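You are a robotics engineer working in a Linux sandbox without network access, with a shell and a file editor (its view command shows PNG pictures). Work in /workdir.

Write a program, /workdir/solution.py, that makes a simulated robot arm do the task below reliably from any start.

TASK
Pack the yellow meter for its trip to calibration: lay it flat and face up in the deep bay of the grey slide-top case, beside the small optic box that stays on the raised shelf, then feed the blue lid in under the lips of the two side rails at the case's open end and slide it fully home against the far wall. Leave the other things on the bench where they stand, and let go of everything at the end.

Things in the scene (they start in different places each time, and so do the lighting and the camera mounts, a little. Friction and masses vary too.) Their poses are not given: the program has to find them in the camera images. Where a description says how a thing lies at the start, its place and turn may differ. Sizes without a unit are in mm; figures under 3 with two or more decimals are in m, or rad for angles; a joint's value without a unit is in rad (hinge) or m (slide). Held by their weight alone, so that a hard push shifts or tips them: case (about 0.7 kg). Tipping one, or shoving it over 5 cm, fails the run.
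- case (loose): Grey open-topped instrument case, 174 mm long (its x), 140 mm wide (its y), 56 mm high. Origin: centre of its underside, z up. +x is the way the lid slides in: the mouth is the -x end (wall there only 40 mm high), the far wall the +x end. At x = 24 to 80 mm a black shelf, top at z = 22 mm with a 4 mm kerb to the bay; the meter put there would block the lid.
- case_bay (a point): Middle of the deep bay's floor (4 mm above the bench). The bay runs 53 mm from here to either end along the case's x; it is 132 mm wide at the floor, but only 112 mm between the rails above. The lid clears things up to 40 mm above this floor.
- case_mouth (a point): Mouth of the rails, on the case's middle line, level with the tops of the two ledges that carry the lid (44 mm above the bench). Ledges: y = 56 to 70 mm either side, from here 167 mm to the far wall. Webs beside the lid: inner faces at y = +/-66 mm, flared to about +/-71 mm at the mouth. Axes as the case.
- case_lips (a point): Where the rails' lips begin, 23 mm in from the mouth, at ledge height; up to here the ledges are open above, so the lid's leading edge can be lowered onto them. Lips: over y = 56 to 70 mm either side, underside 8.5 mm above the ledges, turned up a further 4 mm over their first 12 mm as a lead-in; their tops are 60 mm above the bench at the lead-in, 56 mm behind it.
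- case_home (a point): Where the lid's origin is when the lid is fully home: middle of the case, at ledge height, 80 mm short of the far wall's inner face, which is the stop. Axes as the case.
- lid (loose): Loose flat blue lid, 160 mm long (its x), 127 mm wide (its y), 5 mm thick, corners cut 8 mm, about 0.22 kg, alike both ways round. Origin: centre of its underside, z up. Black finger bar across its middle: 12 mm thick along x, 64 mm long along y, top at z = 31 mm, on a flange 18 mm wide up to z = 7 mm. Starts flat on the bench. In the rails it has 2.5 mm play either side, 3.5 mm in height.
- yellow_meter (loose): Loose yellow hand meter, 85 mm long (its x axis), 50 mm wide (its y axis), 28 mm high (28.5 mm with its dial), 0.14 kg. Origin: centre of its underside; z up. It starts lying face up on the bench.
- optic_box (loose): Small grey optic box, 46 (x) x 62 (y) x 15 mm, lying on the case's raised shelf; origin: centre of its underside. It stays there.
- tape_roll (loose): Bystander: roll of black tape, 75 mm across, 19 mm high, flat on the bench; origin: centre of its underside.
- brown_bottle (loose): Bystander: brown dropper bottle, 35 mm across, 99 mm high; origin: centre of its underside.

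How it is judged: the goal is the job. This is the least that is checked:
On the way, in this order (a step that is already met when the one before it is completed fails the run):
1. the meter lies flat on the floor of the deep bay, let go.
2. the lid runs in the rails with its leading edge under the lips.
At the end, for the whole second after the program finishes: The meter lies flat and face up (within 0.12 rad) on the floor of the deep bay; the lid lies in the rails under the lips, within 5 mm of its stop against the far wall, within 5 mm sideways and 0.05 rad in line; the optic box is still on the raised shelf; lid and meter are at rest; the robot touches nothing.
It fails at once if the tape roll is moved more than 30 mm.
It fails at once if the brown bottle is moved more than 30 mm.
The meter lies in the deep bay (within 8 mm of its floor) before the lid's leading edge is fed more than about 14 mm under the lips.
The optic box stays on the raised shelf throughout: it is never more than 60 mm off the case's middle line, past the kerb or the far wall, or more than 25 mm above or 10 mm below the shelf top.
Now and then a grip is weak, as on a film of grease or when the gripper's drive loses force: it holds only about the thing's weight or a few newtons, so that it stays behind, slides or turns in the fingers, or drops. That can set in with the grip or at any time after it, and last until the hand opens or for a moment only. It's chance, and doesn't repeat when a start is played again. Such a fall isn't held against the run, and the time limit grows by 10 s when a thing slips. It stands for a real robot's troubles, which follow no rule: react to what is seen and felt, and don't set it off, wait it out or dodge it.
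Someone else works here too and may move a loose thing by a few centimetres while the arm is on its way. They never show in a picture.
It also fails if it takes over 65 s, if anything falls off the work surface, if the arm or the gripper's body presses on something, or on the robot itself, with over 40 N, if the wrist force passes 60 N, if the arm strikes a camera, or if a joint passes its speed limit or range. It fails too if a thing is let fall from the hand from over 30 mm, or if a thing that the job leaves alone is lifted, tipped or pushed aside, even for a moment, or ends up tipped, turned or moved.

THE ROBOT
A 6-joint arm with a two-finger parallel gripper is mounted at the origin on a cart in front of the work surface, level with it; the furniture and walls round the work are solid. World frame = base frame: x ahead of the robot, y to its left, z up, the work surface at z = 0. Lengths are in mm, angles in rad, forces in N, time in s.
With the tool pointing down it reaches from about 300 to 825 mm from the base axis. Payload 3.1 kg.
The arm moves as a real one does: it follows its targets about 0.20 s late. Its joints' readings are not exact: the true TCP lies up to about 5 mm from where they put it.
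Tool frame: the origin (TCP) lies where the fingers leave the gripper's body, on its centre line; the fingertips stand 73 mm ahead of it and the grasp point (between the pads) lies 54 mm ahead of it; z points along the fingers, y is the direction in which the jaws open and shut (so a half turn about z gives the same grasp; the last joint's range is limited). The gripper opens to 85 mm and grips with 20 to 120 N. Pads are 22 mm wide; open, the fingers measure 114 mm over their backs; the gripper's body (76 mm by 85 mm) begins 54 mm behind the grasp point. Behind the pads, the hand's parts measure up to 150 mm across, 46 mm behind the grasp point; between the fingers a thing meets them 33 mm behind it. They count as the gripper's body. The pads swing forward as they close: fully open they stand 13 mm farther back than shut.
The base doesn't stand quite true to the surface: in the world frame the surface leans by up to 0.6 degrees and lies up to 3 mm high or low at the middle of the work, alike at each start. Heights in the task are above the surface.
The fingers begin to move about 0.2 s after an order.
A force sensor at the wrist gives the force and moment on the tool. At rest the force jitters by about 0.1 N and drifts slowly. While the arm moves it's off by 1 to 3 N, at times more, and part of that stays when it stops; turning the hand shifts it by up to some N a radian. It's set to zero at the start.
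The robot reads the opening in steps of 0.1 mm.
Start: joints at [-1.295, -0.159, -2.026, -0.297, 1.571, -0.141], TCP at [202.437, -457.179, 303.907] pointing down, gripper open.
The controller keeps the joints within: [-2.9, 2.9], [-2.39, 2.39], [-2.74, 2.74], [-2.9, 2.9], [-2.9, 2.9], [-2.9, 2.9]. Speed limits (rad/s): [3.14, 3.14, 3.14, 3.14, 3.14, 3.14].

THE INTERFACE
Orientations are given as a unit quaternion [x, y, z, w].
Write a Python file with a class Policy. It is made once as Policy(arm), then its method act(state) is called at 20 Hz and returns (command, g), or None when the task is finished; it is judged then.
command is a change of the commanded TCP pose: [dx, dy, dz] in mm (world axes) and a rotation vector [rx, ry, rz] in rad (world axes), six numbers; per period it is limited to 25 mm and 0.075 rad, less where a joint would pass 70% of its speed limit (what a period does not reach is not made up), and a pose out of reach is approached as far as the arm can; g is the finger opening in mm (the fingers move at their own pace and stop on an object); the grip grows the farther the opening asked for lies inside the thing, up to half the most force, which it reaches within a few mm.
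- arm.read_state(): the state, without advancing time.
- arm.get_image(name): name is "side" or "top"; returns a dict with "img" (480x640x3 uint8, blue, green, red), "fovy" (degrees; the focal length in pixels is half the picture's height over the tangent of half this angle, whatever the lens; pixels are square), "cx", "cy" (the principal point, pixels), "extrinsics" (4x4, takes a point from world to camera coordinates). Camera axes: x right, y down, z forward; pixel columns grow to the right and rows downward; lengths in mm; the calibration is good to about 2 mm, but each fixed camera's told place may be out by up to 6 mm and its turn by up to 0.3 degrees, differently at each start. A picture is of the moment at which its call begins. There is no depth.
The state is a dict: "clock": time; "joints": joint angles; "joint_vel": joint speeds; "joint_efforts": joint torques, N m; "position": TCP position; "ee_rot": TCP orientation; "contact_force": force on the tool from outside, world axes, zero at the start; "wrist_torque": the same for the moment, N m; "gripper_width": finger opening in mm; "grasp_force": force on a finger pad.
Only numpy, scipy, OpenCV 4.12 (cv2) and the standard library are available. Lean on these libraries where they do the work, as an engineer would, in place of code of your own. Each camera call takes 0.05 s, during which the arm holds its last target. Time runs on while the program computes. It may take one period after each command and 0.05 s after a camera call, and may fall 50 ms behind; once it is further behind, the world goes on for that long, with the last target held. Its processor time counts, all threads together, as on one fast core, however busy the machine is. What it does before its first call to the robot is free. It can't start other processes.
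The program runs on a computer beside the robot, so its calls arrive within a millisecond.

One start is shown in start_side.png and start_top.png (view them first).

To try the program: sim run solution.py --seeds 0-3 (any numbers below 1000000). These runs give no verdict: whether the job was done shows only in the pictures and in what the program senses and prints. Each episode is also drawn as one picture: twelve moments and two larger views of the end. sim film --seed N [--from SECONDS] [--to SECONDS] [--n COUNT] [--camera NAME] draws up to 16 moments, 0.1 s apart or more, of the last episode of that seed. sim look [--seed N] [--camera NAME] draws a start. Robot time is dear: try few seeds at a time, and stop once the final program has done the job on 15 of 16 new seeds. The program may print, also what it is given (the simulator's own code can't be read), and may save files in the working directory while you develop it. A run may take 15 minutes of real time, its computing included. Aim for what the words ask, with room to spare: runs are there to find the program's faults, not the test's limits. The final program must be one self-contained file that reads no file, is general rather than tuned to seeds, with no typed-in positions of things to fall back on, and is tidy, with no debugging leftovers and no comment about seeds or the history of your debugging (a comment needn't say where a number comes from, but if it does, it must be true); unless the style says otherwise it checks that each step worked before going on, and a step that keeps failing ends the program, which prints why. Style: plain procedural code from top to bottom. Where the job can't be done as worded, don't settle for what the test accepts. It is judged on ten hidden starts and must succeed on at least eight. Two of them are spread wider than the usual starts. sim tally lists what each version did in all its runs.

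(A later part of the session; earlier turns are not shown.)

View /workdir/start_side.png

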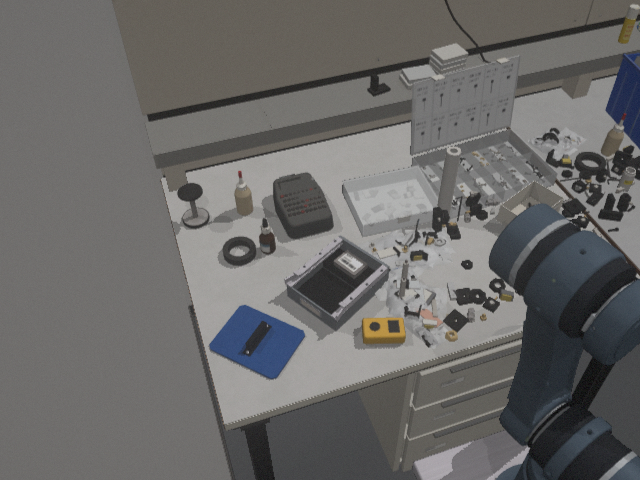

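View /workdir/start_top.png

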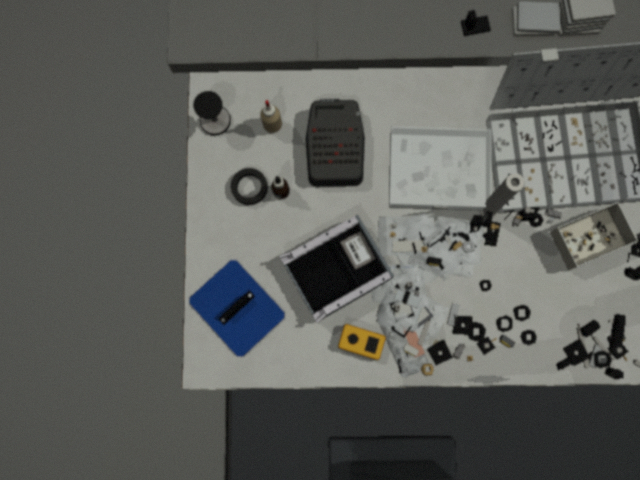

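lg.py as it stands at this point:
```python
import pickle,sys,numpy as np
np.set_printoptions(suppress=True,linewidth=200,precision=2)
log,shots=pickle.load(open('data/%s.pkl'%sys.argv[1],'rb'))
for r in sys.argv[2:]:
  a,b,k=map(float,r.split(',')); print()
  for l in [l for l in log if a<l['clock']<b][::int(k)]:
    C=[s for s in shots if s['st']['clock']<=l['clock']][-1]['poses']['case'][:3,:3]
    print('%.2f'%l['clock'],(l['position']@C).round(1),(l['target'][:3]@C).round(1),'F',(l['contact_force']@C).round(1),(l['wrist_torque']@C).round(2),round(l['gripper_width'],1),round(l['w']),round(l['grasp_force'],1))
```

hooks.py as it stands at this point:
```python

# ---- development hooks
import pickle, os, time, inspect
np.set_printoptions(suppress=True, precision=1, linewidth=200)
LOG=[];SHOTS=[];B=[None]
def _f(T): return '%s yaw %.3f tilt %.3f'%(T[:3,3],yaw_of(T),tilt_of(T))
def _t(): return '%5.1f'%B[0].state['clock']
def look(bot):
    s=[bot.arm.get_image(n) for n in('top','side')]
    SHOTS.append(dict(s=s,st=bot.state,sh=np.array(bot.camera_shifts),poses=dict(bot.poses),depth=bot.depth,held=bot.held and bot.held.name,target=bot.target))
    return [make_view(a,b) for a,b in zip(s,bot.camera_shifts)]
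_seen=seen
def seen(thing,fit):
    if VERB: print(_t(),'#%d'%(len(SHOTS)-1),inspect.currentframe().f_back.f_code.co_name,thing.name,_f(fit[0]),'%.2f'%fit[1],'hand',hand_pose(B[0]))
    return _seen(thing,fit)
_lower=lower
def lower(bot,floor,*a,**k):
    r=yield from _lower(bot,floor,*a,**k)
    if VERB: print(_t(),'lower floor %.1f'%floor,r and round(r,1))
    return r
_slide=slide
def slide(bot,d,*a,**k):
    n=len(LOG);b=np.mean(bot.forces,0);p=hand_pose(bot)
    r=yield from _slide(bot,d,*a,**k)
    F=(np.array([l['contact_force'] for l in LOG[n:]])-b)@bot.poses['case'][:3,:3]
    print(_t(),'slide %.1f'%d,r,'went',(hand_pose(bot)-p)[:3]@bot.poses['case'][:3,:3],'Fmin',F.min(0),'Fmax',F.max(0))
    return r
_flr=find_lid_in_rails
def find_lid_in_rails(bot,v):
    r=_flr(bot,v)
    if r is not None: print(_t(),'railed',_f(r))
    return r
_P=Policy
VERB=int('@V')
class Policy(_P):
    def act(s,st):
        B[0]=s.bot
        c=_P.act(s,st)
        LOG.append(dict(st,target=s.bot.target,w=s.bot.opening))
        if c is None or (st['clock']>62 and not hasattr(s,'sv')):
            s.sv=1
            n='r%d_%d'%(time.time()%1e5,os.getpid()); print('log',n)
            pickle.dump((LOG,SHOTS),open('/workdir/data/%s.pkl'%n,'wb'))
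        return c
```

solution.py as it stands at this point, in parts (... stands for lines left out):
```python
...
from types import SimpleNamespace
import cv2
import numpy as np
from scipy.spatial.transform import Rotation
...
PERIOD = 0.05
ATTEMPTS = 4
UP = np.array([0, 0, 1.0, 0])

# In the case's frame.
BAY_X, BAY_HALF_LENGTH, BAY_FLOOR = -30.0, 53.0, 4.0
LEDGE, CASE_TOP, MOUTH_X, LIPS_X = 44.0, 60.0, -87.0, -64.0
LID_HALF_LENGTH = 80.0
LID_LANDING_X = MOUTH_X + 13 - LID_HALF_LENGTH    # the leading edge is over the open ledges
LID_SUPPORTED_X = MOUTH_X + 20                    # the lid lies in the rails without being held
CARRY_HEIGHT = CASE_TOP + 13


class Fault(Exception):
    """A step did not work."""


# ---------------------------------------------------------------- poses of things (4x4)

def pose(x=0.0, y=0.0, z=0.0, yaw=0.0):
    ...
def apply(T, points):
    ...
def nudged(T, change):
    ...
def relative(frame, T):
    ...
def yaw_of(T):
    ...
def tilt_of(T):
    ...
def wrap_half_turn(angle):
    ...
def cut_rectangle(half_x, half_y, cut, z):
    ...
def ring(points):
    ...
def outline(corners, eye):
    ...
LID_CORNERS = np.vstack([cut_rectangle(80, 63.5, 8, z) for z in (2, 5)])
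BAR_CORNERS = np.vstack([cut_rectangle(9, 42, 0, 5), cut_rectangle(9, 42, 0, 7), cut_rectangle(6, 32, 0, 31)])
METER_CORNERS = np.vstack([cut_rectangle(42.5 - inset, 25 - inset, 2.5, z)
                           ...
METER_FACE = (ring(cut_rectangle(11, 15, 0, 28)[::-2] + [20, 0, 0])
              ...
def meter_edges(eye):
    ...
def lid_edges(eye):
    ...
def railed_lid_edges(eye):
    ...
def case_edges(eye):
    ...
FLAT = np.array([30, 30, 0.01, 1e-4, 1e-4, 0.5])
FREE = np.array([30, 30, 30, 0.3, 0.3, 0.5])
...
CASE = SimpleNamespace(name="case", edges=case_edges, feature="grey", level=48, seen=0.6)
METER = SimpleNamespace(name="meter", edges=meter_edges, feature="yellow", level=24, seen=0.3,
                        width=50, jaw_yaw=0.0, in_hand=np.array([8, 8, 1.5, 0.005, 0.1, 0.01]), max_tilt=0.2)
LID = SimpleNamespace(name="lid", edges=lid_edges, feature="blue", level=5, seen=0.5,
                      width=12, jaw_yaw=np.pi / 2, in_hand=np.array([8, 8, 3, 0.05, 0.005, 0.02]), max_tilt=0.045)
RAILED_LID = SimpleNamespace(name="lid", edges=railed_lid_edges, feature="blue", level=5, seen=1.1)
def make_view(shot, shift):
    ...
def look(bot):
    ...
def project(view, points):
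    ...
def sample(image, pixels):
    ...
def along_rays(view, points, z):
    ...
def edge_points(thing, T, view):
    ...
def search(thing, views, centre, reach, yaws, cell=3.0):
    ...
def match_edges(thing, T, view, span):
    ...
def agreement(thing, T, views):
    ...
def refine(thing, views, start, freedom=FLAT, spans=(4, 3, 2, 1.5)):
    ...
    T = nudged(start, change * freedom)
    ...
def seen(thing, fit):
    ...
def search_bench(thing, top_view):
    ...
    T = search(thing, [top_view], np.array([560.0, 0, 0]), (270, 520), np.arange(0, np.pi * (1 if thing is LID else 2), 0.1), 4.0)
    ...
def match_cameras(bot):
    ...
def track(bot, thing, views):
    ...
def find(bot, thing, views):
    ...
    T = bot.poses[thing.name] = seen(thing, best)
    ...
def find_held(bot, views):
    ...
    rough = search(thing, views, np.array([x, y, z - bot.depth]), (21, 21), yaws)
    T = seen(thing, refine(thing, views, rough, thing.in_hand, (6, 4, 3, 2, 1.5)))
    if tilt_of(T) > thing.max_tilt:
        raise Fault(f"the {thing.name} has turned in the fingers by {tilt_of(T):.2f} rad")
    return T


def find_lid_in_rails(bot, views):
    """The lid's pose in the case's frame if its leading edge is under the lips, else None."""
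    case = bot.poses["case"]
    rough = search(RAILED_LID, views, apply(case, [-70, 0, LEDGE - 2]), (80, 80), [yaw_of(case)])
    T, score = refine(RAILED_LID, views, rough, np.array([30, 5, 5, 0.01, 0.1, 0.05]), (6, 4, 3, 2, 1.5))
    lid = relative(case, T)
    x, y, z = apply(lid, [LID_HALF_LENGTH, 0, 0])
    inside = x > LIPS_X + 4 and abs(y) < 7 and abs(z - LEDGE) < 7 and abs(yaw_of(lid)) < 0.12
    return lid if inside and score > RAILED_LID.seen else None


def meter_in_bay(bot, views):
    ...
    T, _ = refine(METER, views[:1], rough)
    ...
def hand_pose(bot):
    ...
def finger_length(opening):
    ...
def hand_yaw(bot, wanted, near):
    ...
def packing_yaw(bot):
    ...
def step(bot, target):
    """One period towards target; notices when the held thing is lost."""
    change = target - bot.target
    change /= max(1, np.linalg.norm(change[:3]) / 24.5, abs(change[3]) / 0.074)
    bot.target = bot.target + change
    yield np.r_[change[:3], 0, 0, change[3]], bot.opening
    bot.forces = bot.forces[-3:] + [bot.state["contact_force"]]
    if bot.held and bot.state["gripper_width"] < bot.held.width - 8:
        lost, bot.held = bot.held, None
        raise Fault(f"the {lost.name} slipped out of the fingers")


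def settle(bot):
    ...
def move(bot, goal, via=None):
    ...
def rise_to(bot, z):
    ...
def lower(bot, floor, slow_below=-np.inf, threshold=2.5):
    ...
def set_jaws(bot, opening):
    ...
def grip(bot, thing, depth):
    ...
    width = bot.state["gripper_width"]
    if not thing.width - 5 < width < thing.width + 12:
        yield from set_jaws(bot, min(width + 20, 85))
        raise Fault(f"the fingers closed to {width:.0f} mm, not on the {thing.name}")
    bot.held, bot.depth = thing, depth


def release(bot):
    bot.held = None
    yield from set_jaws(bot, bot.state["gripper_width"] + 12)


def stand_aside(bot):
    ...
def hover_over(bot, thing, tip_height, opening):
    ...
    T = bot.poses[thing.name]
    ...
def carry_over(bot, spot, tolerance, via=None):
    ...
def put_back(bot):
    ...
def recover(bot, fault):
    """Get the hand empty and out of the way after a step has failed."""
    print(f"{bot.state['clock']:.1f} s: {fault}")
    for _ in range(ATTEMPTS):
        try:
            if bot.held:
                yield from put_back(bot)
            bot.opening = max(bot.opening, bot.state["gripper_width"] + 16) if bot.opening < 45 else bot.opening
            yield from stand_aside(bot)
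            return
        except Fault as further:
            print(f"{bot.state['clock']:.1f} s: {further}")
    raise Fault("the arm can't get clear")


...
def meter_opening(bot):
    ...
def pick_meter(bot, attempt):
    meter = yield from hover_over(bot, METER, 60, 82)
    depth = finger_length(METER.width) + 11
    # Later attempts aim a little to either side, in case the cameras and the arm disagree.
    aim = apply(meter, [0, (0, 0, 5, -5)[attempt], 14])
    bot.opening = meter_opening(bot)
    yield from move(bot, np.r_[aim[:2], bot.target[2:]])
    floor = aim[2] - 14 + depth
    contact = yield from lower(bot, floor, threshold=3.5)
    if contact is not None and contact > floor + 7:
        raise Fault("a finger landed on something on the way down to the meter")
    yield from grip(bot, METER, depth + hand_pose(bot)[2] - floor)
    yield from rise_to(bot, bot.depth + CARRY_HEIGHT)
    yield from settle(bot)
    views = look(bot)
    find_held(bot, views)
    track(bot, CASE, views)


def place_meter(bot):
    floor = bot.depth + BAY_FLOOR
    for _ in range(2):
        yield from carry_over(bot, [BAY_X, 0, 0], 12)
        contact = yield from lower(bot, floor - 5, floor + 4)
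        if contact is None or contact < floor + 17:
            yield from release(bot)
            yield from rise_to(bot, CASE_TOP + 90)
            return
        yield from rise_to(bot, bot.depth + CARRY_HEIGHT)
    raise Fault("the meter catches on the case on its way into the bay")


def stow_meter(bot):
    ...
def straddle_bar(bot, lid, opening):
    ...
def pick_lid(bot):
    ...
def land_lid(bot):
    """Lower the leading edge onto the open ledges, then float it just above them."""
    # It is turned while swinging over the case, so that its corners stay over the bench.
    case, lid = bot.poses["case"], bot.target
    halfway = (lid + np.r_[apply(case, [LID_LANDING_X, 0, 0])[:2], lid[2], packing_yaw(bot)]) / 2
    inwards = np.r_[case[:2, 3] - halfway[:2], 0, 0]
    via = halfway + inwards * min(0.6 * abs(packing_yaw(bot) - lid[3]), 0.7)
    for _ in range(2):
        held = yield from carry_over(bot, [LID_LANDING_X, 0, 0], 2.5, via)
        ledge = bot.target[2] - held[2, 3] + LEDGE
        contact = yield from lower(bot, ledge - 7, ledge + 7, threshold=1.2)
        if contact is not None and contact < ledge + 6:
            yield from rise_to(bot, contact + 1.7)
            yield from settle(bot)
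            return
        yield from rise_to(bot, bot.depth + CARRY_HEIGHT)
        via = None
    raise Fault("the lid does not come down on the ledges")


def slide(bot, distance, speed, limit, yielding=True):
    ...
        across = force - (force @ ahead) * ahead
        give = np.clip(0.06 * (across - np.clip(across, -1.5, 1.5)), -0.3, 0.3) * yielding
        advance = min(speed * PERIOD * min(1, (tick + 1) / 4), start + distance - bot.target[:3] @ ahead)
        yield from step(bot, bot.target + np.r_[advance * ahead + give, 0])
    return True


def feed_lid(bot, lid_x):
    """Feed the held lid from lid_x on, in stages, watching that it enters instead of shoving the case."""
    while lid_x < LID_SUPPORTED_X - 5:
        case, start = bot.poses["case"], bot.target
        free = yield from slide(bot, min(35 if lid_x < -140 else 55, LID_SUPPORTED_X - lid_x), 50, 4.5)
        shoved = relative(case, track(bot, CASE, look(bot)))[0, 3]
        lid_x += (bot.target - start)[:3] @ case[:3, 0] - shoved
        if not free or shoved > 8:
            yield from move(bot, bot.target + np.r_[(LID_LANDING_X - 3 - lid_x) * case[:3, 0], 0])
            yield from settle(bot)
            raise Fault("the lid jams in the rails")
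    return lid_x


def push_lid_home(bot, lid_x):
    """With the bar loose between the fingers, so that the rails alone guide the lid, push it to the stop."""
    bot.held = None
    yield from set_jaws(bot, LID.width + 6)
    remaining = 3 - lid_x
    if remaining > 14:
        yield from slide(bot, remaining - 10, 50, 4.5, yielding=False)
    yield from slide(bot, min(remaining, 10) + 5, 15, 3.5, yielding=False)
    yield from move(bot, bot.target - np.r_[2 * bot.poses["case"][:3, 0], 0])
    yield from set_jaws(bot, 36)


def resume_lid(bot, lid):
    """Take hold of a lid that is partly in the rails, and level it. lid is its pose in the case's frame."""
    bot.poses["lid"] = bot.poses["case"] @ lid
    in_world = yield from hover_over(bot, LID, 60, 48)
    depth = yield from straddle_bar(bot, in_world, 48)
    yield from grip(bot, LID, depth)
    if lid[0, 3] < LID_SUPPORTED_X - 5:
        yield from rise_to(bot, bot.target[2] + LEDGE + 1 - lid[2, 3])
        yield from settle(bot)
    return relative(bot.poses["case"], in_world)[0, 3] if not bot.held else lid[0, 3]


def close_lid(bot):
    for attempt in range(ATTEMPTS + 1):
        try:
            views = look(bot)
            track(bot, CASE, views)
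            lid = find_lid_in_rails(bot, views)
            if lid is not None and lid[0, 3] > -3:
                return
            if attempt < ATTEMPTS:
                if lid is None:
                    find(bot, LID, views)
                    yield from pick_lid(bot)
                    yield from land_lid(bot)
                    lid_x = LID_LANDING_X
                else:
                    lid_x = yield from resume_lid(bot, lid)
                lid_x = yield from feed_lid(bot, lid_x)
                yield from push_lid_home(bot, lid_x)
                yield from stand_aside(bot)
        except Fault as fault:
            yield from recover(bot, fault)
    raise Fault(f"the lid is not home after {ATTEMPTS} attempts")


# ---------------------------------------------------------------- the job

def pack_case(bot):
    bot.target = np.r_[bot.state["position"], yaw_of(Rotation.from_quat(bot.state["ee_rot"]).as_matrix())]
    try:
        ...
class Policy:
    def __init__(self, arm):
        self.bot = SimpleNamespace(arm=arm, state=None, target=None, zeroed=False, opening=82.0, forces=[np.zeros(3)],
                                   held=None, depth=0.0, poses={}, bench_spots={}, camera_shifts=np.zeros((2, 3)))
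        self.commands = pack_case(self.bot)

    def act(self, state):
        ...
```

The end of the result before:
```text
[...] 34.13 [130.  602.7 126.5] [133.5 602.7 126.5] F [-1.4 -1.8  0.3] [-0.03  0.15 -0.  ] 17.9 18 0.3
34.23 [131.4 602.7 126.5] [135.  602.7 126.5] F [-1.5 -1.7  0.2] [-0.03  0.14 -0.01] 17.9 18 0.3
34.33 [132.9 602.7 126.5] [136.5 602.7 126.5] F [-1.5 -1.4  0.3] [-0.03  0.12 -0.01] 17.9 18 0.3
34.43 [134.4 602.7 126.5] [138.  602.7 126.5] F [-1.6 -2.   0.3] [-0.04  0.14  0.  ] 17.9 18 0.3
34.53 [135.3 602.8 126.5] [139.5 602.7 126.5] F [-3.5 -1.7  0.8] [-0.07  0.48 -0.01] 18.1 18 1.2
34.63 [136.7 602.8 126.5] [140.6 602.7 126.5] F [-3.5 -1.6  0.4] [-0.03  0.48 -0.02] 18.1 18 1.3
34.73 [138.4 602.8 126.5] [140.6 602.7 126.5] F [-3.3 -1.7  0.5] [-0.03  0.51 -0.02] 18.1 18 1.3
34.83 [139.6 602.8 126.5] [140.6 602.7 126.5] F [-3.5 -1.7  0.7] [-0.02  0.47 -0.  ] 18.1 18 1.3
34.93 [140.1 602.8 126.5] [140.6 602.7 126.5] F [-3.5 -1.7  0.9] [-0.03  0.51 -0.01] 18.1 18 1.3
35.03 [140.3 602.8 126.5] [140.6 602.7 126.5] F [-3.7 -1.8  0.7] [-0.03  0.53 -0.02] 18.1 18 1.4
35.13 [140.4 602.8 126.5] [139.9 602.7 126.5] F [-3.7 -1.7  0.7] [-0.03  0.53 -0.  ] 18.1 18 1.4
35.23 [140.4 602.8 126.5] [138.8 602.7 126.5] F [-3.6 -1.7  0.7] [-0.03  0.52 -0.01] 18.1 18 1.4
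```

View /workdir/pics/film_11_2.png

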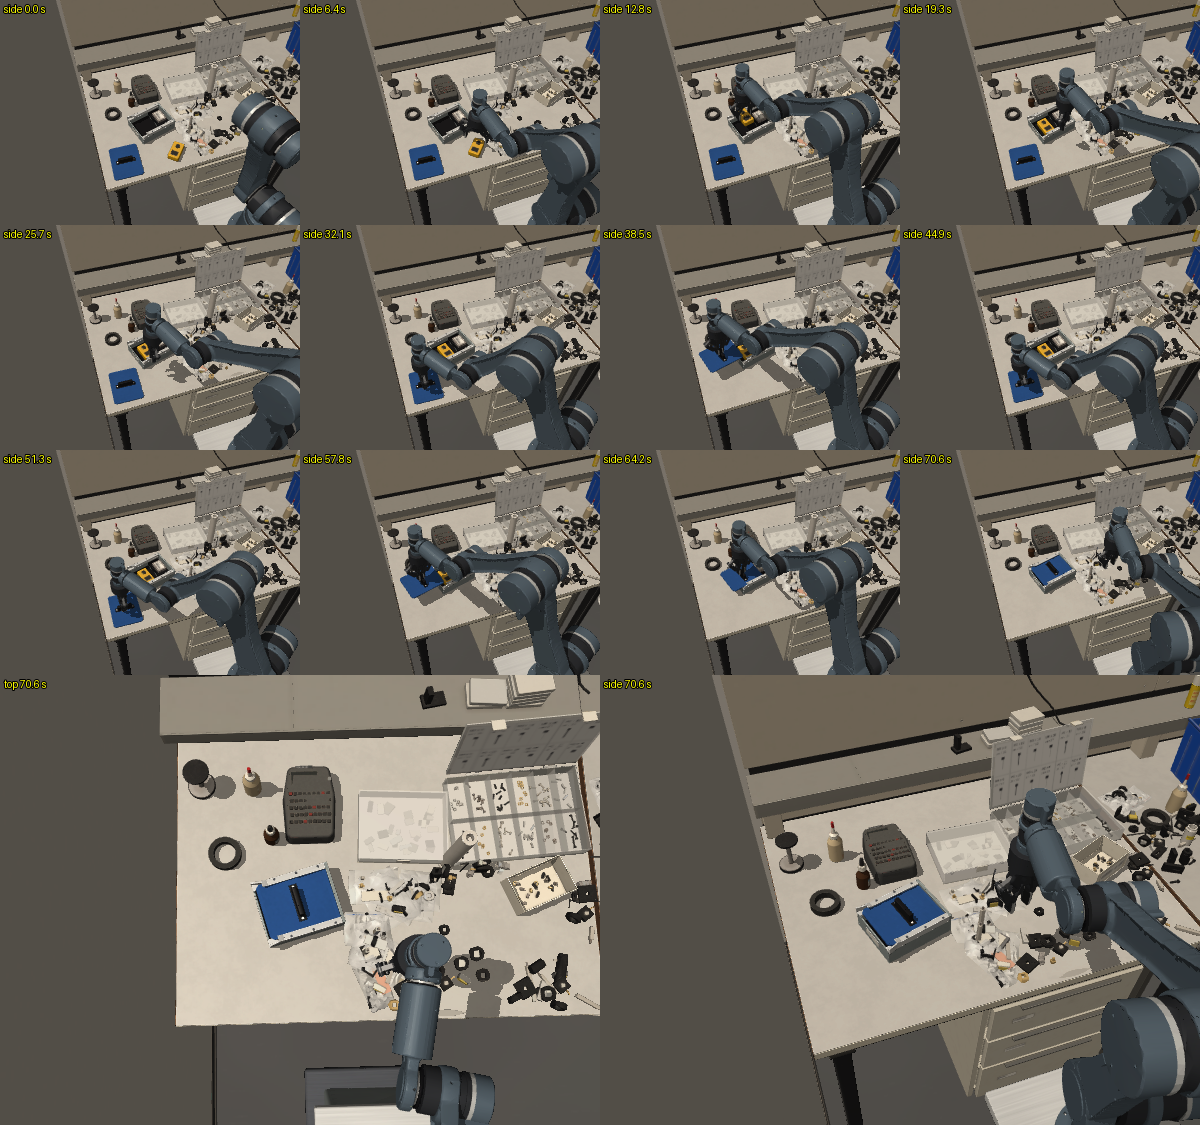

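```bash
cd /workdir; cat > ed.py <<'E'
import re
s=open('solution.py').read()
def fn(name,new):
    global s
    m=re.search(r'^def %s\(.*?(?=^\n\n\S)'%name,s,re.S|re.M); assert m,name
    s=s[:m.start()]+new.strip('\n')+'\n'+s[m.end():]
def rp(a,b):
    global s
    assert s.count(a)==1,(a,s.count(a)); s=s.replace(a,b)
def save(): open('solution.py','w').write(s)
E
cat > e1.py <<'E'
from ed import *
fn('find_lid_in_rails','''
def under_lips(bot, lid):
    """Whether the lid lies between the rails with its leading edge at or past the start of the lips."""
    lid = relative(bot.poses["case"], lid)
    x, y, z = max((apply(lid, [end, 0, 0]) for end in (LID_HALF_LENGTH, -LID_HALF_LENGTH)), key=lambda point: point[0])
    return x > LIPS_X - 3 and abs(y) < 8 and abs(z - LEDGE) < 8 and abs(wrap_half_turn(yaw_of(lid))) < 0.15


def find_lid(bot, views):
    """Pose of the lid, in the rails or anywhere else."""
    case = bot.poses["case"]
    rough = search(RAILED_LID, views, apply(case, [-60, 0, LEDGE - 2]), (75, 75), [yaw_of(case)])
    T, score = refine(RAILED_LID, views, rough, np.array([30, 5, 5, 0.01, 0.1, 0.05]), (6, 4, 3, 2, 1.5))
    if score < RAILED_LID.seen or not under_lips(bot, T) or relative(case, T)[0, 3] < -115:
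        return find(bot, LID, views)
    bot.poses["lid"] = T
    return T
''')
rp('''        lost, bot.held = bot.held, None
''','''        lost, bot.held, bot.opening = bot.held, None, bot.held.width + 12
''')
rp('''            bot.opening = max(bot.opening, bot.state["gripper_width"] + 16) if bot.opening < 45 else bot.opening
''','')
fn('lower','''
def lower(bot, floor, slow_below=-np.inf, light_touch=2.0):
    """Go down until the hand meets something or reaches floor. Returns the height of contact, or None."""
    bot.free_force = np.mean(bot.forces, axis=0)
    speed, height = 0.0, hand_pose(bot)[2]
    while height > floor + 0.8:
        speed = min(speed + 8, 40, 12 + 4 * max(bot.target[2] - slow_below, 0))
        yield from step(bot, bot.target - np.clip(bot.target[2] - floor, 0.05, speed * PERIOD) * UP)
        height = hand_pose(bot)[2]
        threshold = light_touch if height < slow_below else 4.0
        if (bot.forces[-1] - bot.free_force)[2] > threshold or bot.target[2] < height - 20:
            yield from step(bot, bot.target + (height + 0.5 - bot.target[2]) * UP)
            return height
    return None
''')
rp('lower(bot, floor, threshold=3.5)','lower(bot, floor)')
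rp('ledge + 7, threshold=1.2)','ledge + 5, light_touch=1.2)')
rp('''def release(bot):''','''def lift(bot):
    yield from rise_to(bot, bot.depth + CARRY_HEIGHT)
    yield from settle(bot)
    if bot.state["grasp_force"] < 20:
        raise Fault(f"the grip on the {bot.held.name} is weak")


def release(bot):''')
rp('''    yield from rise_to(bot, bot.depth + CARRY_HEIGHT)
    yield from settle(bot)
    views = look(bot)
''','''    yield from lift(bot)
    views = look(bot)
''')
fn('pick_lid','''
def grip_lid(bot):
    """Feel for the lid's plate on either side of the bar, back off above the flange, and grip."""
    opening = 48
    lid = yield from hover_over(bot, LID, 52, opening)
    tips = finger_length(opening)
    yield from move(bot, np.r_[apply(lid, [0, 0, 18])[:2], lid[2, 3] + tips + 46, bot.target[3]])
    yield from settle(bot)
    # On a leaning lid, the uphill finger touches first.
    plate = 5 + abs(lid[2, 0]) * (opening / 2 + 8) + abs(lid[2, 1]) * 11
    expected = lid[2, 3] + plate + tips
    contact = yield from lower(bot, expected - 9, expected + 5)
    if contact is None or contact > expected + 13:
        raise Fault("the fingers did not come down on either side of the lid's bar")
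    yield from rise_to(bot, contact + finger_length(LID.width) - tips + max(10 - plate, 0))
    yield from settle(bot)
    yield from grip(bot, LID, tips + plate + hand_pose(bot)[2] - contact)
''')
import ed
ed.s=re.sub(r'def straddle_bar.*?(?=def grip_lid)','',ed.s,flags=re.S)
fn('slide','''
def slide(bot, distance, speed, limit):
    """Move along the rails, giving way to forces across them, until the resistance stays over limit."""
    ahead = bot.poses["case"][:3, 0]
    end = bot.target[:3] @ ahead + distance
    for tick in range(int(distance / speed / PERIOD) + 16):
        forces = np.array(bot.forces) - bot.free_force
        left = end - hand_pose(bot)[:3] @ ahead
        if (-forces[-3:] @ ahead).min() > limit:
            yield from step(bot, bot.target + np.r_[(end - left - bot.target[:3] @ ahead) * ahead, 0])
            return
        if left < 1 and end - bot.target[:3] @ ahead < 0.1:
            return
        across = forces[-1] - (forces[-1] @ ahead) * ahead
        give = np.clip(0.06 * (across - np.clip(across, -1.5, 1.5)), -0.3, 0.3)
        advance = min(speed * PERIOD * min(1, (tick + 1) / 6), end - bot.target[:3] @ ahead)
        yield from step(bot, bot.target + np.r_[advance * ahead + give, 0])
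''')
fn('feed_lid','''
def feed_lid(bot, lid_x):
    """Feed the held lid from lid_x on, in stages, watching that it enters instead of shoving the case."""
    for _ in range(6):
        if lid_x > LID_SUPPORTED_X - 5:
            return lid_x
        case, start = bot.poses["case"], bot.target
        yield from slide(bot, min(35 if lid_x < -140 else 55, LID_SUPPORTED_X - lid_x), 50, 1.9)
        shoved = relative(case, track(bot, CASE, look(bot)))[0, 3]
        lid_x += (bot.target - start)[:3] @ case[:3, 0] - shoved
        if shoved > 7:
            break
    yield from move(bot, bot.target + np.r_[(LID_LANDING_X - 3 - lid_x) * bot.poses["case"][:3, 0], 0])
    yield from settle(bot)
    raise Fault("the lid jams in the rails")
''')
fn('push_lid_home','''
def push_lid_home(bot, lid_x):
    """With the bar loose between the fingers, so that the rails alone guide the lid, push it to the stop."""
    slack = 3
    bot.held = None
    yield from set_jaws(bot, LID.width + 2 * slack)
    ahead = bot.poses["case"][:3, 0]
    home = bot.target[:3] @ ahead + slack - lid_x
    # The case slides at under 3 N, so the stop shows only as a small rise over the lid's own friction.
    for beyond, speed, limit in ((-9, 55, 2.0), (4, 14, 1.2)):
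        bot.free_force = np.mean(bot.forces[-2:], axis=0)
        yield from slide(bot, np.clip(home + beyond - bot.target[:3] @ ahead, 0, speed * 1.5), speed, limit)
    yield from move(bot, bot.target - np.r_[2 * ahead, 0])
    yield from set_jaws(bot, 36)
''')
fn('resume_lid','''
def level_lid(bot, lid):
    """Bring a lid that was gripped sagging from the rails back into their line. lid is its pose in the case's frame."""
    across = bot.poses["case"][:3, 1]
    bot.free_force = bot.free_force - [0, 0, LID_WEIGHT]
    yield from rise_to(bot, bot.target[2] + LEDGE + 1 - lid[2, 3])
    yield from move(bot, bot.target - np.r_[lid[1, 3] * across, wrap_half_turn(yaw_of(lid))])
    yield from settle(bot)
''')
rp("CARRY_HEIGHT = CASE_TOP + 13\n","CARRY_HEIGHT = CASE_TOP + 13\n\nLID_WEIGHT = 2.2\n")
fn('close_lid','''
def close_lid(bot):
    for attempt in range(ATTEMPTS + 1):
        try:
            views = look(bot)
            lid = relative(track(bot, CASE, views), find_lid(bot, views))
            entered, lid_x = under_lips(bot, bot.poses["lid"]), lid[0, 3]
            if entered and lid_x > -2.5:
                return
            if attempt < ATTEMPTS:
                yield from grip_lid(bot)
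                if not entered:
                    yield from lift(bot)
                    yield from land_lid(bot)
                    lid_x = LID_LANDING_X
                elif lid_x < LID_SUPPORTED_X - 5:
                    yield from level_lid(bot, lid)
                lid_x = yield from feed_lid(bot, lid_x)
                yield from push_lid_home(bot, lid_x)
                yield from stand_aside(bot)
        except Fault as fault:
            yield from recover(bot, fault)
    raise Fault(f"the lid is not home after {ATTEMPTS} attempts")
''')
rp("held=None, depth=0.0, poses","free_force=None, held=None, depth=0.0, poses")
save()
E
python3 e1.py
python3 - <<'E'
h=open('/workdir/hooks.py').read()
a=h.index('_flr=');b=h.index('_P=Policy')
h=h[:a]+'''_fl=find_lid
def find_lid(bot,v):
    r=_fl(bot,v)
    print(_t(),'lid in case',_f(relative(bot.poses['case'],r)),under_lips(bot,r))
    return r
_mib=meter_in_bay
def meter_in_bay(bot,v):
    r=_mib(bot,v)
    if r:
        case=bot.poses['case']
        T,sc=refine(METER,v,search(METER,v[:1],apply(case,[BAY_X,0,4]),(45,45),np.arange(0,6.3,.1)))
        print(_t(),'meter in case',_f(relative(case,T)),'%.2f'%sc)
    return r
'''+h[b:]
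h=h.replace("b=np.mean(bot.forces,0)","b=bot.free_force").replace("    print(_t(),'slide","    if VERB: print(_t(),'slide")
open('/workdir/hooks.py','w').write(h)
E
cat > inj.py <<'E'
_P2=Policy
class Policy(_P2):
    n=0
    def act(s,st):
        c=_P2.act(s,st); b=s.bot
        if c is None: return c
        if s.n==0 and b.held:
            x,y,z=apply(np.linalg.inv(b.poses['case']),st['position']); z-=b.depth; h=b.held.name
            if @C: s.n=1; s.g=b.held.width+5; print('INJECT',st['clock'],x,y,z)
        if 0<s.n<8: s.n+=1; return c[0],s.g
        return c
E
cat > inj.sh <<'E'
#!/bin/bash
(cat solution.py; sed "s/@V/1/" hooks.py; sed "s/@C/$2/" inj.py) > dev$1.py; sim run dev$1.py --seeds $1 > out$1.txt 2>&1
E
chmod +x inj.sh
./inj.sh 4 "h=='lid' and z<47 and abs(y)<6 and abs(x+154)<8 and z>40" 
./inj.sh 5 "h=='meter' and y>-105 and z>60"
cat out4.txt out5.txt
```

```text
seed 4: stopped at 65.00 s: out of time (65.0 s, 1.91 s of it while the program computed)
  peaks (forces smoothed over 0.04 s; joint_speed as a share of its limit): {'wrist_N': 11.6, 'joint_speed': 0.67}
  printed:
      0.0 #1 track case [591.6 171.1  -0. ] yaw -1.309 tilt 0.000 1.88 hand [ 202.3 -456.2  299.4   -1.2]
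      0.0 #1 find meter [457.5  85.8   0. ] yaw -1.925 tilt 0.000 1.54 hand [ 202.3 -456.2  299.4   -1.2]
      5.1 #2 track meter [457.5  85.    0. ] yaw -1.913 tilt 0.000 0.87 hand [457.6  84.8 135.5   1.2]
      7.3 lower floor 80.2 None
      9.1 #3 find_held meter [455.5  85.2  72.2] yaw -1.925 tilt 0.017 0.80 hand [457.   85.6 153.    1.2]
      9.1 #3 track case [591.7 171.1  -0. ] yaw -1.309 tilt 0.000 1.86 hand [457.   85.6 153.    1.2]
     10.9 #4 track case [591.7 171.1   0. ] yaw -1.311 tilt 0.000 1.18 hand [584.1 199.1 154.3   0.3]
     10.9 #4 find_held meter [582.9 201.3  73.3] yaw -2.877 tilt 0.012 0.68 hand [584.1 199.1 154.3   0.3]
     14.2 lower floor 79.8 83.7
     16.6 #5 track case [591.6 171.1   0. ] yaw -1.309 tilt 0.000 1.91 hand [437.1 -62.6 231.6   0.3]
     16.6 meter in case [-30.   -1.5   4. ] yaw -1.572 tilt 0.000 1.78
     16.6 #6 track case [591.6 171.1  -0. ] yaw -1.309 tilt 0.000 1.88 hand [437.1 -62.6 231.6   0.3]
     16.6 #6 find lid [437.3 316.6  -0. ] yaw 0.465 tilt 0.000 1.96 hand [437.1 -62.6 231.6   0.3]
     16.6 lid in case [-180.5 -111.3   -0. ] yaw 1.774 tilt 0.000 False
     19.4 #7 track lid [437.1 316.9  -0. ] yaw 0.469 tilt 0.000 1.30 hand [436.4 317.1 139.3  -1.1]
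     22.2 lower floor 65.5 73.1
     27.0 #8 track case [591.3 171.   -0. ] yaw -1.309 tilt 0.000 1.15 hand [552.  319.2 155.    0.3]
     27.0 #8 find_held lid [552.9 321.3  71.5] yaw -1.312 tilt 0.015 1.18 hand [552.  319.2 155.    0.3]
    INJECT 29.2917 -152.1702285421055 -1.3650879713261475 46.93298798260595
     29.6 lower floor 120.3 126.0
    29.9 s: the lid slipped out of the fingers
     32.0 #9 track case [591.5 171.4  -0. ] yaw -1.309 tilt 0.000 1.55 hand [436.2 -63.7 231.8   0.3]
     32.0 #9 find lid [551.5 317.3  22.3] yaw 1.834 tilt 0.312 1.82 hand [436.2 -63.7 231.8   0.3]
     32.0 lid in case [-151.2   -0.9   22.3] yaw -3.140 tilt 0.312 False
     36.6 lower floor 97.9 103.1
     39.5 #10 track case [591.3 171.1  -0. ] yaw -1.309 tilt 0.000 1.16 hand [551.2 321.2 160.1   0.3]
     39.5 #10 find_held lid [550.7 320.8  71.9] yaw -1.300 tilt 0.033 1.05 hand [551.2 321.2 160.1   0.3]
     41.8 lower floor 125.3 None
     42.7 #11 track case [591.3 171.1  -0. ] yaw -1.309 tilt 0.000 1.15 hand [551.2 319.9 159.4   0.3]
     42.7 #11 find_held lid [550.7 319.7  70.6] yaw -1.303 tilt 0.036 1.07 hand [551.2 319.9 159.4   0.3]
     45.0 lower floor 126.5 None
    45.5 s: the lid does not come down on the ledges
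     50.5 lower floor 83.2 89.6
     53.1 #12 track case [591.6 171.1  -0. ] yaw -1.309 tilt 0.000 1.89 hand [434.7 -61.5 231.2  -1.1]
     53.1 #12 find lid [435.9 318.2  -0. ] yaw 0.469 tilt 0.000 1.97 hand [434.7 -61.5 231.2  -1.1]
     53.1 lid in case [-182.4 -112.3   -0. ] yaw 1.778 tilt 0.000 False
     55.3 #13 track lid [435.8 318.4  -0. ] yaw 0.471 tilt 0.000 1.30 hand [435.7 318.2 139.8  -1.1]
     58.1 lower floor 65.5 73.1
    log r15448_1261
     62.8 #14 track case [591.3 171.   -0. ] yaw -1.309 tilt 0.000 1.15 hand [552.1 319.2 155.    0.3]
     62.8 #14 find_held lid [553.2 321.4  71.5] yaw -1.314 tilt 0.015 1.18 hand [552.1 319.2 155.    0.3]
seed 4 drawn, picture: /workdir/pics/film_12_4.png
1 run
seed 5: ran (36.34 s, 1.89 s of it while the program computed)
  peaks (forces smoothed over 0.04 s; joint_speed as a share of its limit): {'wrist_N': 7.13, 'joint_speed': 0.62}
  printed:
      0.0 #1 track case [590.1 204.6   0. ] yaw -1.206 tilt 0.000 1.88 hand [ 202.3 -456.2  299.4   -1.2]
      0.0 #1 find meter [412.  129.4  -0. ] yaw -0.708 tilt 0.000 1.53 hand [ 202.3 -456.2  299.4   -1.2]
      5.6 #2 track meter [412.1 129.1  -0. ] yaw -0.709 tilt 0.000 1.08 hand [412.1 128.5 135.5  -0.7]
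      7.7 lower floor 80.2 None
      9.5 #3 find_held meter [411.6 131.   72.3] yaw -0.700 tilt 0.056 0.82 hand [411.5 129.3 153.   -0.7]
      9.5 #3 track case [590.  204.6   0. ] yaw -1.207 tilt 0.000 1.79 hand [411.5 129.3 153.   -0.7]
    INJECT 10.4417 -10.407896158456131 -98.94976979286719 75.6684826774273
    11.1 s: the meter slipped out of the fingers
     12.4 #4 track case [590.  204.6   0. ] yaw -1.206 tilt 0.000 1.88 hand [442.3 -11.  231.1   0.4]
     12.4 meter in case [-6.6  1.1  4. ] yaw 1.699 tilt 0.000 1.78
     12.4 #5 track case [590.  204.6   0. ] yaw -1.206 tilt 0.000 1.88 hand [442.3 -11.  231.1   0.4]
     12.4 #5 find lid [442.2 340.3  -0. ] yaw 0.418 tilt 0.000 1.94 hand [442.3 -11.  231.1   0.4]
     12.4 lid in case [-179.5  -89.7   -0. ] yaw 1.624 tilt 0.000 False
     15.7 #6 track lid [442.  340.5  -0. ] yaw 0.420 tilt 0.000 1.32 hand [441.3 340.9 139.3  -1.2]
     18.5 lower floor 65.5 73.0
     23.1 #7 track case [589.8 204.9   0. ] yaw -1.207 tilt 0.000 1.20 hand [535.6 347.5 155.2   0.4]
     23.1 #7 find_held lid [539.1 348.7  72.7] yaw -1.203 tilt 0.003 1.19 hand [535.6 347.5 155.2   0.4]
     23.9 #8 track case [589.9 204.9   0. ] yaw -1.207 tilt 0.000 1.20 hand [531.8 347.7 153.7   0.4]
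     23.9 #8 find_held lid [534.9 348.7  72. ] yaw -1.206 tilt 0.003 1.18 hand [531.8 347.7 153.7   0.4]
     25.9 lower floor 119.7 125.3
     27.9 slide 35.0 None went [34.7  0.8  0.8] Fmin [-0.6 -0.4 -0.4] Fmax [0.2 0.4 0.7]
     27.9 #9 track case [589.8 204.9   0. ] yaw -1.209 tilt 0.000 1.13 hand [544.3 315.9 126.9   0.4]
     29.4 slide 52.0 None went [51.8 -0.1  0.1] Fmin [-1.6 -0.8 -0.5] Fmax [3.1 0.5 0.5]
     29.4 #10 track case [589.8 205.    0. ] yaw -1.208 tilt 0.000 1.03 hand [562.5 267.3 127.    0.4]
     31.4 slide 60.9 None went [58.2 -0.6 -0.9] Fmin [-2.4  0.  -0.1] Fmax [0.2 0.8 1. ]
     32.5 slide 13.0 None went [11.9 -0.3  0. ] Fmin [-2.6 -0.3 -0.4] Fmax [-0.1  0.2  0.3]
     34.9 #11 track case [590.8 202.5   0. ] yaw -1.204 tilt 0.000 1.69 hand [442.5 -11.7 232.7   0.4]
     34.9 lid in case [-0.5 -1.1 45.6] yaw -0.005 tilt 0.004 True
    34.9 s: the meter is packed and the lid is home
    log r15501_1284
seed 5 drawn, picture: /workdir/pics/film_13_5.png
1 run
```

```bash
cd /workdir; python3 lg.py r15448_1261 36.2,39.6,3 41,42,3; cat > sh.py <<'E'
import pickle,sys,numpy as np,cv2
import solution as S
log,shots=pickle.load(open('data/%s.pkl'%sys.argv[1],'rb'))
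t=[np.vstack([cv2.resize(shots[int(i)]['s'][0]['img'][190:390,180:420],None,fx=2.6,fy=2.6,interpolation=cv2.INTER_CUBIC),cv2.resize(shots[int(i)]['s'][1]['img'][190:390,190:430],None,fx=2.6,fy=2.6,interpolation=cv2.INTER_CUBIC)]) for i in sys.argv[2:]]
cv2.imwrite('pics/a.png',np.hstack(t))
E
python3 sh.py r15448_1261 8 9 10; python3 -c "
import pickle,numpy as np, solution as S
np.set_printoptions(suppress=True,precision=3)
for n in('r15448_1261','r15501_1284'):
  log,shots=pickle.load(open('data/%s.pkl'%n,'rb'))
  for l in log:
    if abs(l['joint_vel']).max()>1.6: print(l['clock'],l['joint_vel'],l['position'])
log,shots=pickle.load(open('data/r15448_1261.pkl','rb'))
for i in (8,10,11):
  s=shots[i];V=[S.make_view(a,b) for a,b in zip(s['s'],s['sh'])]
  T,sc=S.refine(S.LID,V,S.pose(551,320,72,-1.31),S.FREE,(8,6,4,3,2,1.5));print(S.relative(s['poses']['case'],T),sc)
"
```

View /workdir/pics/a.png

```text

36.25 [-169.5  615.2  106.9] [-169.5  615.2  104. ] F [2.2 3.8 0.1] [ 0.1  -0.07  0.04] 48.0 48 0.0
36.40 [-169.5  615.2  105.1] [-169.5  615.2  102.2] F [2.2 3.6 0.1] [ 0.1  -0.05  0.04] 48.0 48 0.0
36.55 [-169.5  615.2  103.3] [-169.5  615.2  100.4] F [2.1 3.5 0.4] [ 0.09 -0.09  0.03] 48.0 48 0.2
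36.70 [-169.8  615.6  102.9] [-169.5  615.2  104.6] F [1.9 2.6 4.2] [-0.07 -0.16  0.03] 48.0 48 2.1
36.85 [-169.8  615.7  102.9] [-169.5  615.2  106.4] F [1.8 2.7 4.2] [-0.07 -0.13  0.03] 48.0 48 2.1
37.00 [-169.9  615.1  102.9] [-169.5  615.2  106.4] F [1.4 4.9 3.9] [ 0.36 -0.02  0.08] 48.0 48 2.1
37.15 [-170.   614.3  103.1] [-169.5  615.2  106.4] F [1.6 4.1 0.2] [0.19 0.03 0.06] 48.0 48 0.3
37.30 [-170.   614.4  104.3] [-169.5  615.2  106.4] F [ 2.1  3.2 -0.1] [ 0.11 -0.06  0.04] 48.0 48 0.0
37.45 [-170.   614.6  105.3] [-169.5  615.2  106.4] F [ 2.   3.6 -0.1] [ 0.11 -0.06  0.05] 48.0 48 0.0
37.60 [-170.   614.6  105.8] [-169.5  615.2  106.4] F [ 2.1  3.5 -0.3] [ 0.11 -0.05  0.05] 48.0 0 0.0
37.75 [-170.   614.7  105.9] [-169.5  615.2  106.4] F [ 2.2  3.7 -0.1] [ 0.1  -0.06  0.05] 48.0 0 0.0
37.90 [-170.   614.7  106. ] [-169.5  615.2  106.4] F [ 2.1  3.5 -0.3] [ 0.11 -0.06  0.05] 27.3 0 0.0
38.05 [-170.5  615.   107.6] [-169.5  615.2  106.4] F [1.3 3.1 5.5] [-0.   -0.45  0.01] 13.4 0 55.4
38.20 [-170.7  614.9  107.5] [-169.5  615.2  109.5] F [-0.5  3.4  4.8] [ 0.09 -0.12  0.04] 13.4 0 56.3
38.35 [-170.6  614.7  108.5] [-169.5  615.2  123.8] F [0.1 4.8 3. ] [ 0.32 -0.06  0.09] 13.3 0 54.7
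38.50 [-169.5  613.5  114.8] [-169.5  615.2  142.8] F [0.1 2.8 2.1] [ 0.11 -0.17  0.05] 12.1 0 56.1
38.65 [-168.6  613.7  129.8] [-169.5  615.2  157.1] F [ 2.8  2.9 -3.7] [ 0.07 -0.07  0.05] 10.8 0 57.2
38.80 [-168.9  615.   147.7] [-169.5  615.2  160.2] F [ 2.2  2.9 -2.1] [ 0.1  -0.05  0.04] 10.8 0 57.2
38.95 [-169.1  615.2  156.9] [-169.5  615.2  160.2] F [ 2.3  3.4 -2. ] [ 0.11 -0.06  0.06] 10.8 0 57.2
39.10 [-169.1  615.   158.8] [-169.5  615.2  160.2] F [ 2.3  3.7 -2.4] [ 0.09 -0.05  0.05] 10.8 0 57.2
39.25 [-169.1  615.1  159.5] [-167.6  615.5  160.2] F [ 2.1  3.6 -2.4] [ 0.1  -0.05  0.04] 10.8 0 57.2
39.40 [-169.   615.2  159.9] [-166.8  615.7  160.2] F [ 2.1  3.3 -2.2] [ 0.09 -0.03  0.04] 10.8 0 57.2

41.05 [-166.5  616.2  134.5] [-166.5  616.1  131.5] F [ 2.   3.4 -2.2] [ 0.08 -0.07  0.05] 10.8 0 57.2
41.20 [-166.5  616.1  132.6] [-166.5  616.1  129.7] F [ 2.1  3.3 -2.3] [ 0.09 -0.07  0.04] 10.8 0 57.2
41.35 [-166.5  616.1  130.8] [-166.5  616.1  127.9] F [ 2.5  3.7 -2. ] [ 0.09 -0.05  0.05] 10.8 0 57.2
41.50 [-166.5  616.1  129. ] [-166.5  616.1  126.1] F [ 2.2  3.5 -2.3] [ 0.11 -0.07  0.04] 10.8 0 57.2
41.65 [-166.6  616.1  127.1] [-166.5  616.1  125.3] F [ 1.8  3.5 -2.1] [ 0.08 -0.06  0.05] 10.8 0 57.2
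41.80 [-166.6  616.   125.7] [-166.5  616.1  128.5] F [ 2.2  3.6 -2.3] [ 0.11 -0.06  0.05] 10.8 0 57.2
41.95 [-166.6  616.1  125.7] [-166.5  616.1  142.7] F [ 2.3  3.6 -2. ] [ 0.11 -0.06  0.05] 10.8 0 57.2
17.8167 [ 0.669  0.29   0.15  -0.142  0.     1.651] [450.984   5.013 223.81 ]
17.8667 [ 0.712  0.331  0.161 -0.171 -0.     1.777] [454.286  20.199 222.476]
17.9167 [ 0.745  0.369  0.172 -0.2    0.001  1.884] [457.404  36.45  220.757]
17.9667 [ 0.769  0.408  0.18  -0.229  0.     1.97 ] [460.223  53.589 218.598]
18.0167 [ 0.782  0.442  0.187 -0.256  0.     2.034] [462.619  71.43  215.958]
18.0667 [ 0.788  0.471  0.188 -0.283  0.     2.077] [464.52   89.777 212.857]
18.1167 [ 0.785  0.496  0.189 -0.307  0.001  2.098] [465.832 108.415 209.237]
18.1667 [ 0.775  0.517  0.187 -0.328  0.001  2.099] [466.526 127.161 205.166]
18.2167 [ 0.758  0.531  0.183 -0.344  0.001  2.079] [466.572 145.797 200.635]
18.2667 [ 0.734  0.538  0.178 -0.358  0.     2.04 ] [465.965 164.141 195.705]
18.3167 [ 0.706  0.54   0.173 -0.366  0.     1.979] [464.75  182.008 190.459]
18.3667 [ 0.671  0.534  0.165 -0.367  0.001  1.902] [462.973 199.216 184.957]
18.4167 [ 0.634  0.522  0.155 -0.363  0.001  1.808] [460.705 215.614 179.304]
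18.4667 [ 0.596  0.503  0.147 -0.353  0.     1.698] [458.02  231.101 173.608]
14.0083 [ 0.569  0.319  0.171 -0.147  0.001  1.611] [452.455  63.025 222.867]
14.0583 [ 0.595  0.352  0.183 -0.17   0.     1.703] [454.575  76.234 221.449]
14.1083 [ 0.614  0.384  0.192 -0.191  0.001  1.78 ] [456.54   90.126 219.674]
14.1583 [ 0.625  0.414  0.201 -0.212  0.001  1.842] [458.295 104.581 217.545]
14.2083 [ 0.632  0.44   0.207 -0.233  0.     1.887] [459.787 119.482 215.044]
14.2583 [ 0.633  0.464  0.212 -0.251  0.     1.917] [460.969 134.679 212.146]
14.3083 [ 0.628  0.484  0.215 -0.267  0.     1.93 ] [461.815 150.049 208.872]
14.3583 [ 0.618  0.499  0.216 -0.281  0.     1.93 ] [462.291 165.469 205.208]
14.4083 [ 0.605  0.511  0.216 -0.293  0.002  1.914] [462.405 180.809 201.205]
14.4583 [ 0.588  0.517  0.215 -0.301  0.001  1.883] [462.13  195.942 196.861]
14.5083 [ 0.566  0.518  0.211 -0.305  0.002  1.84 ] [461.502 210.741 192.259]
14.5583 [ 0.541  0.514  0.206 -0.307  0.001  1.781] [460.541 225.101 187.427]
14.6083 [ 0.514  0.506  0.2   -0.304  0.001  1.71 ] [459.262 238.917 182.432]
14.6583 [ 0.484  0.493  0.192 -0.297  0.     1.627] [457.734 252.076 177.364]
[[   1.       0.003    0.011 -155.1  ]
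 [  -0.003    1.       0.016    1.587]
 [  -0.011   -0.016    1.      71.104]
 [   0.       0.       0.       1.   ]] 1.179633867276888
[[   0.998    0.003   -0.069 -154.67 ]
 [  -0.002    1.       0.022   -1.005]
 [   0.069   -0.022    0.997   73.431]
 [   0.       0.       0.       1.   ]] 1.1712041884816753
[[   0.998    0.006   -0.068 -153.879]
 [  -0.004    1.       0.025   -0.959]
 [   0.068   -0.025    0.997   72.2  ]
 [   0.       0.       0.       1.   ]] 1.1659134747864426
```

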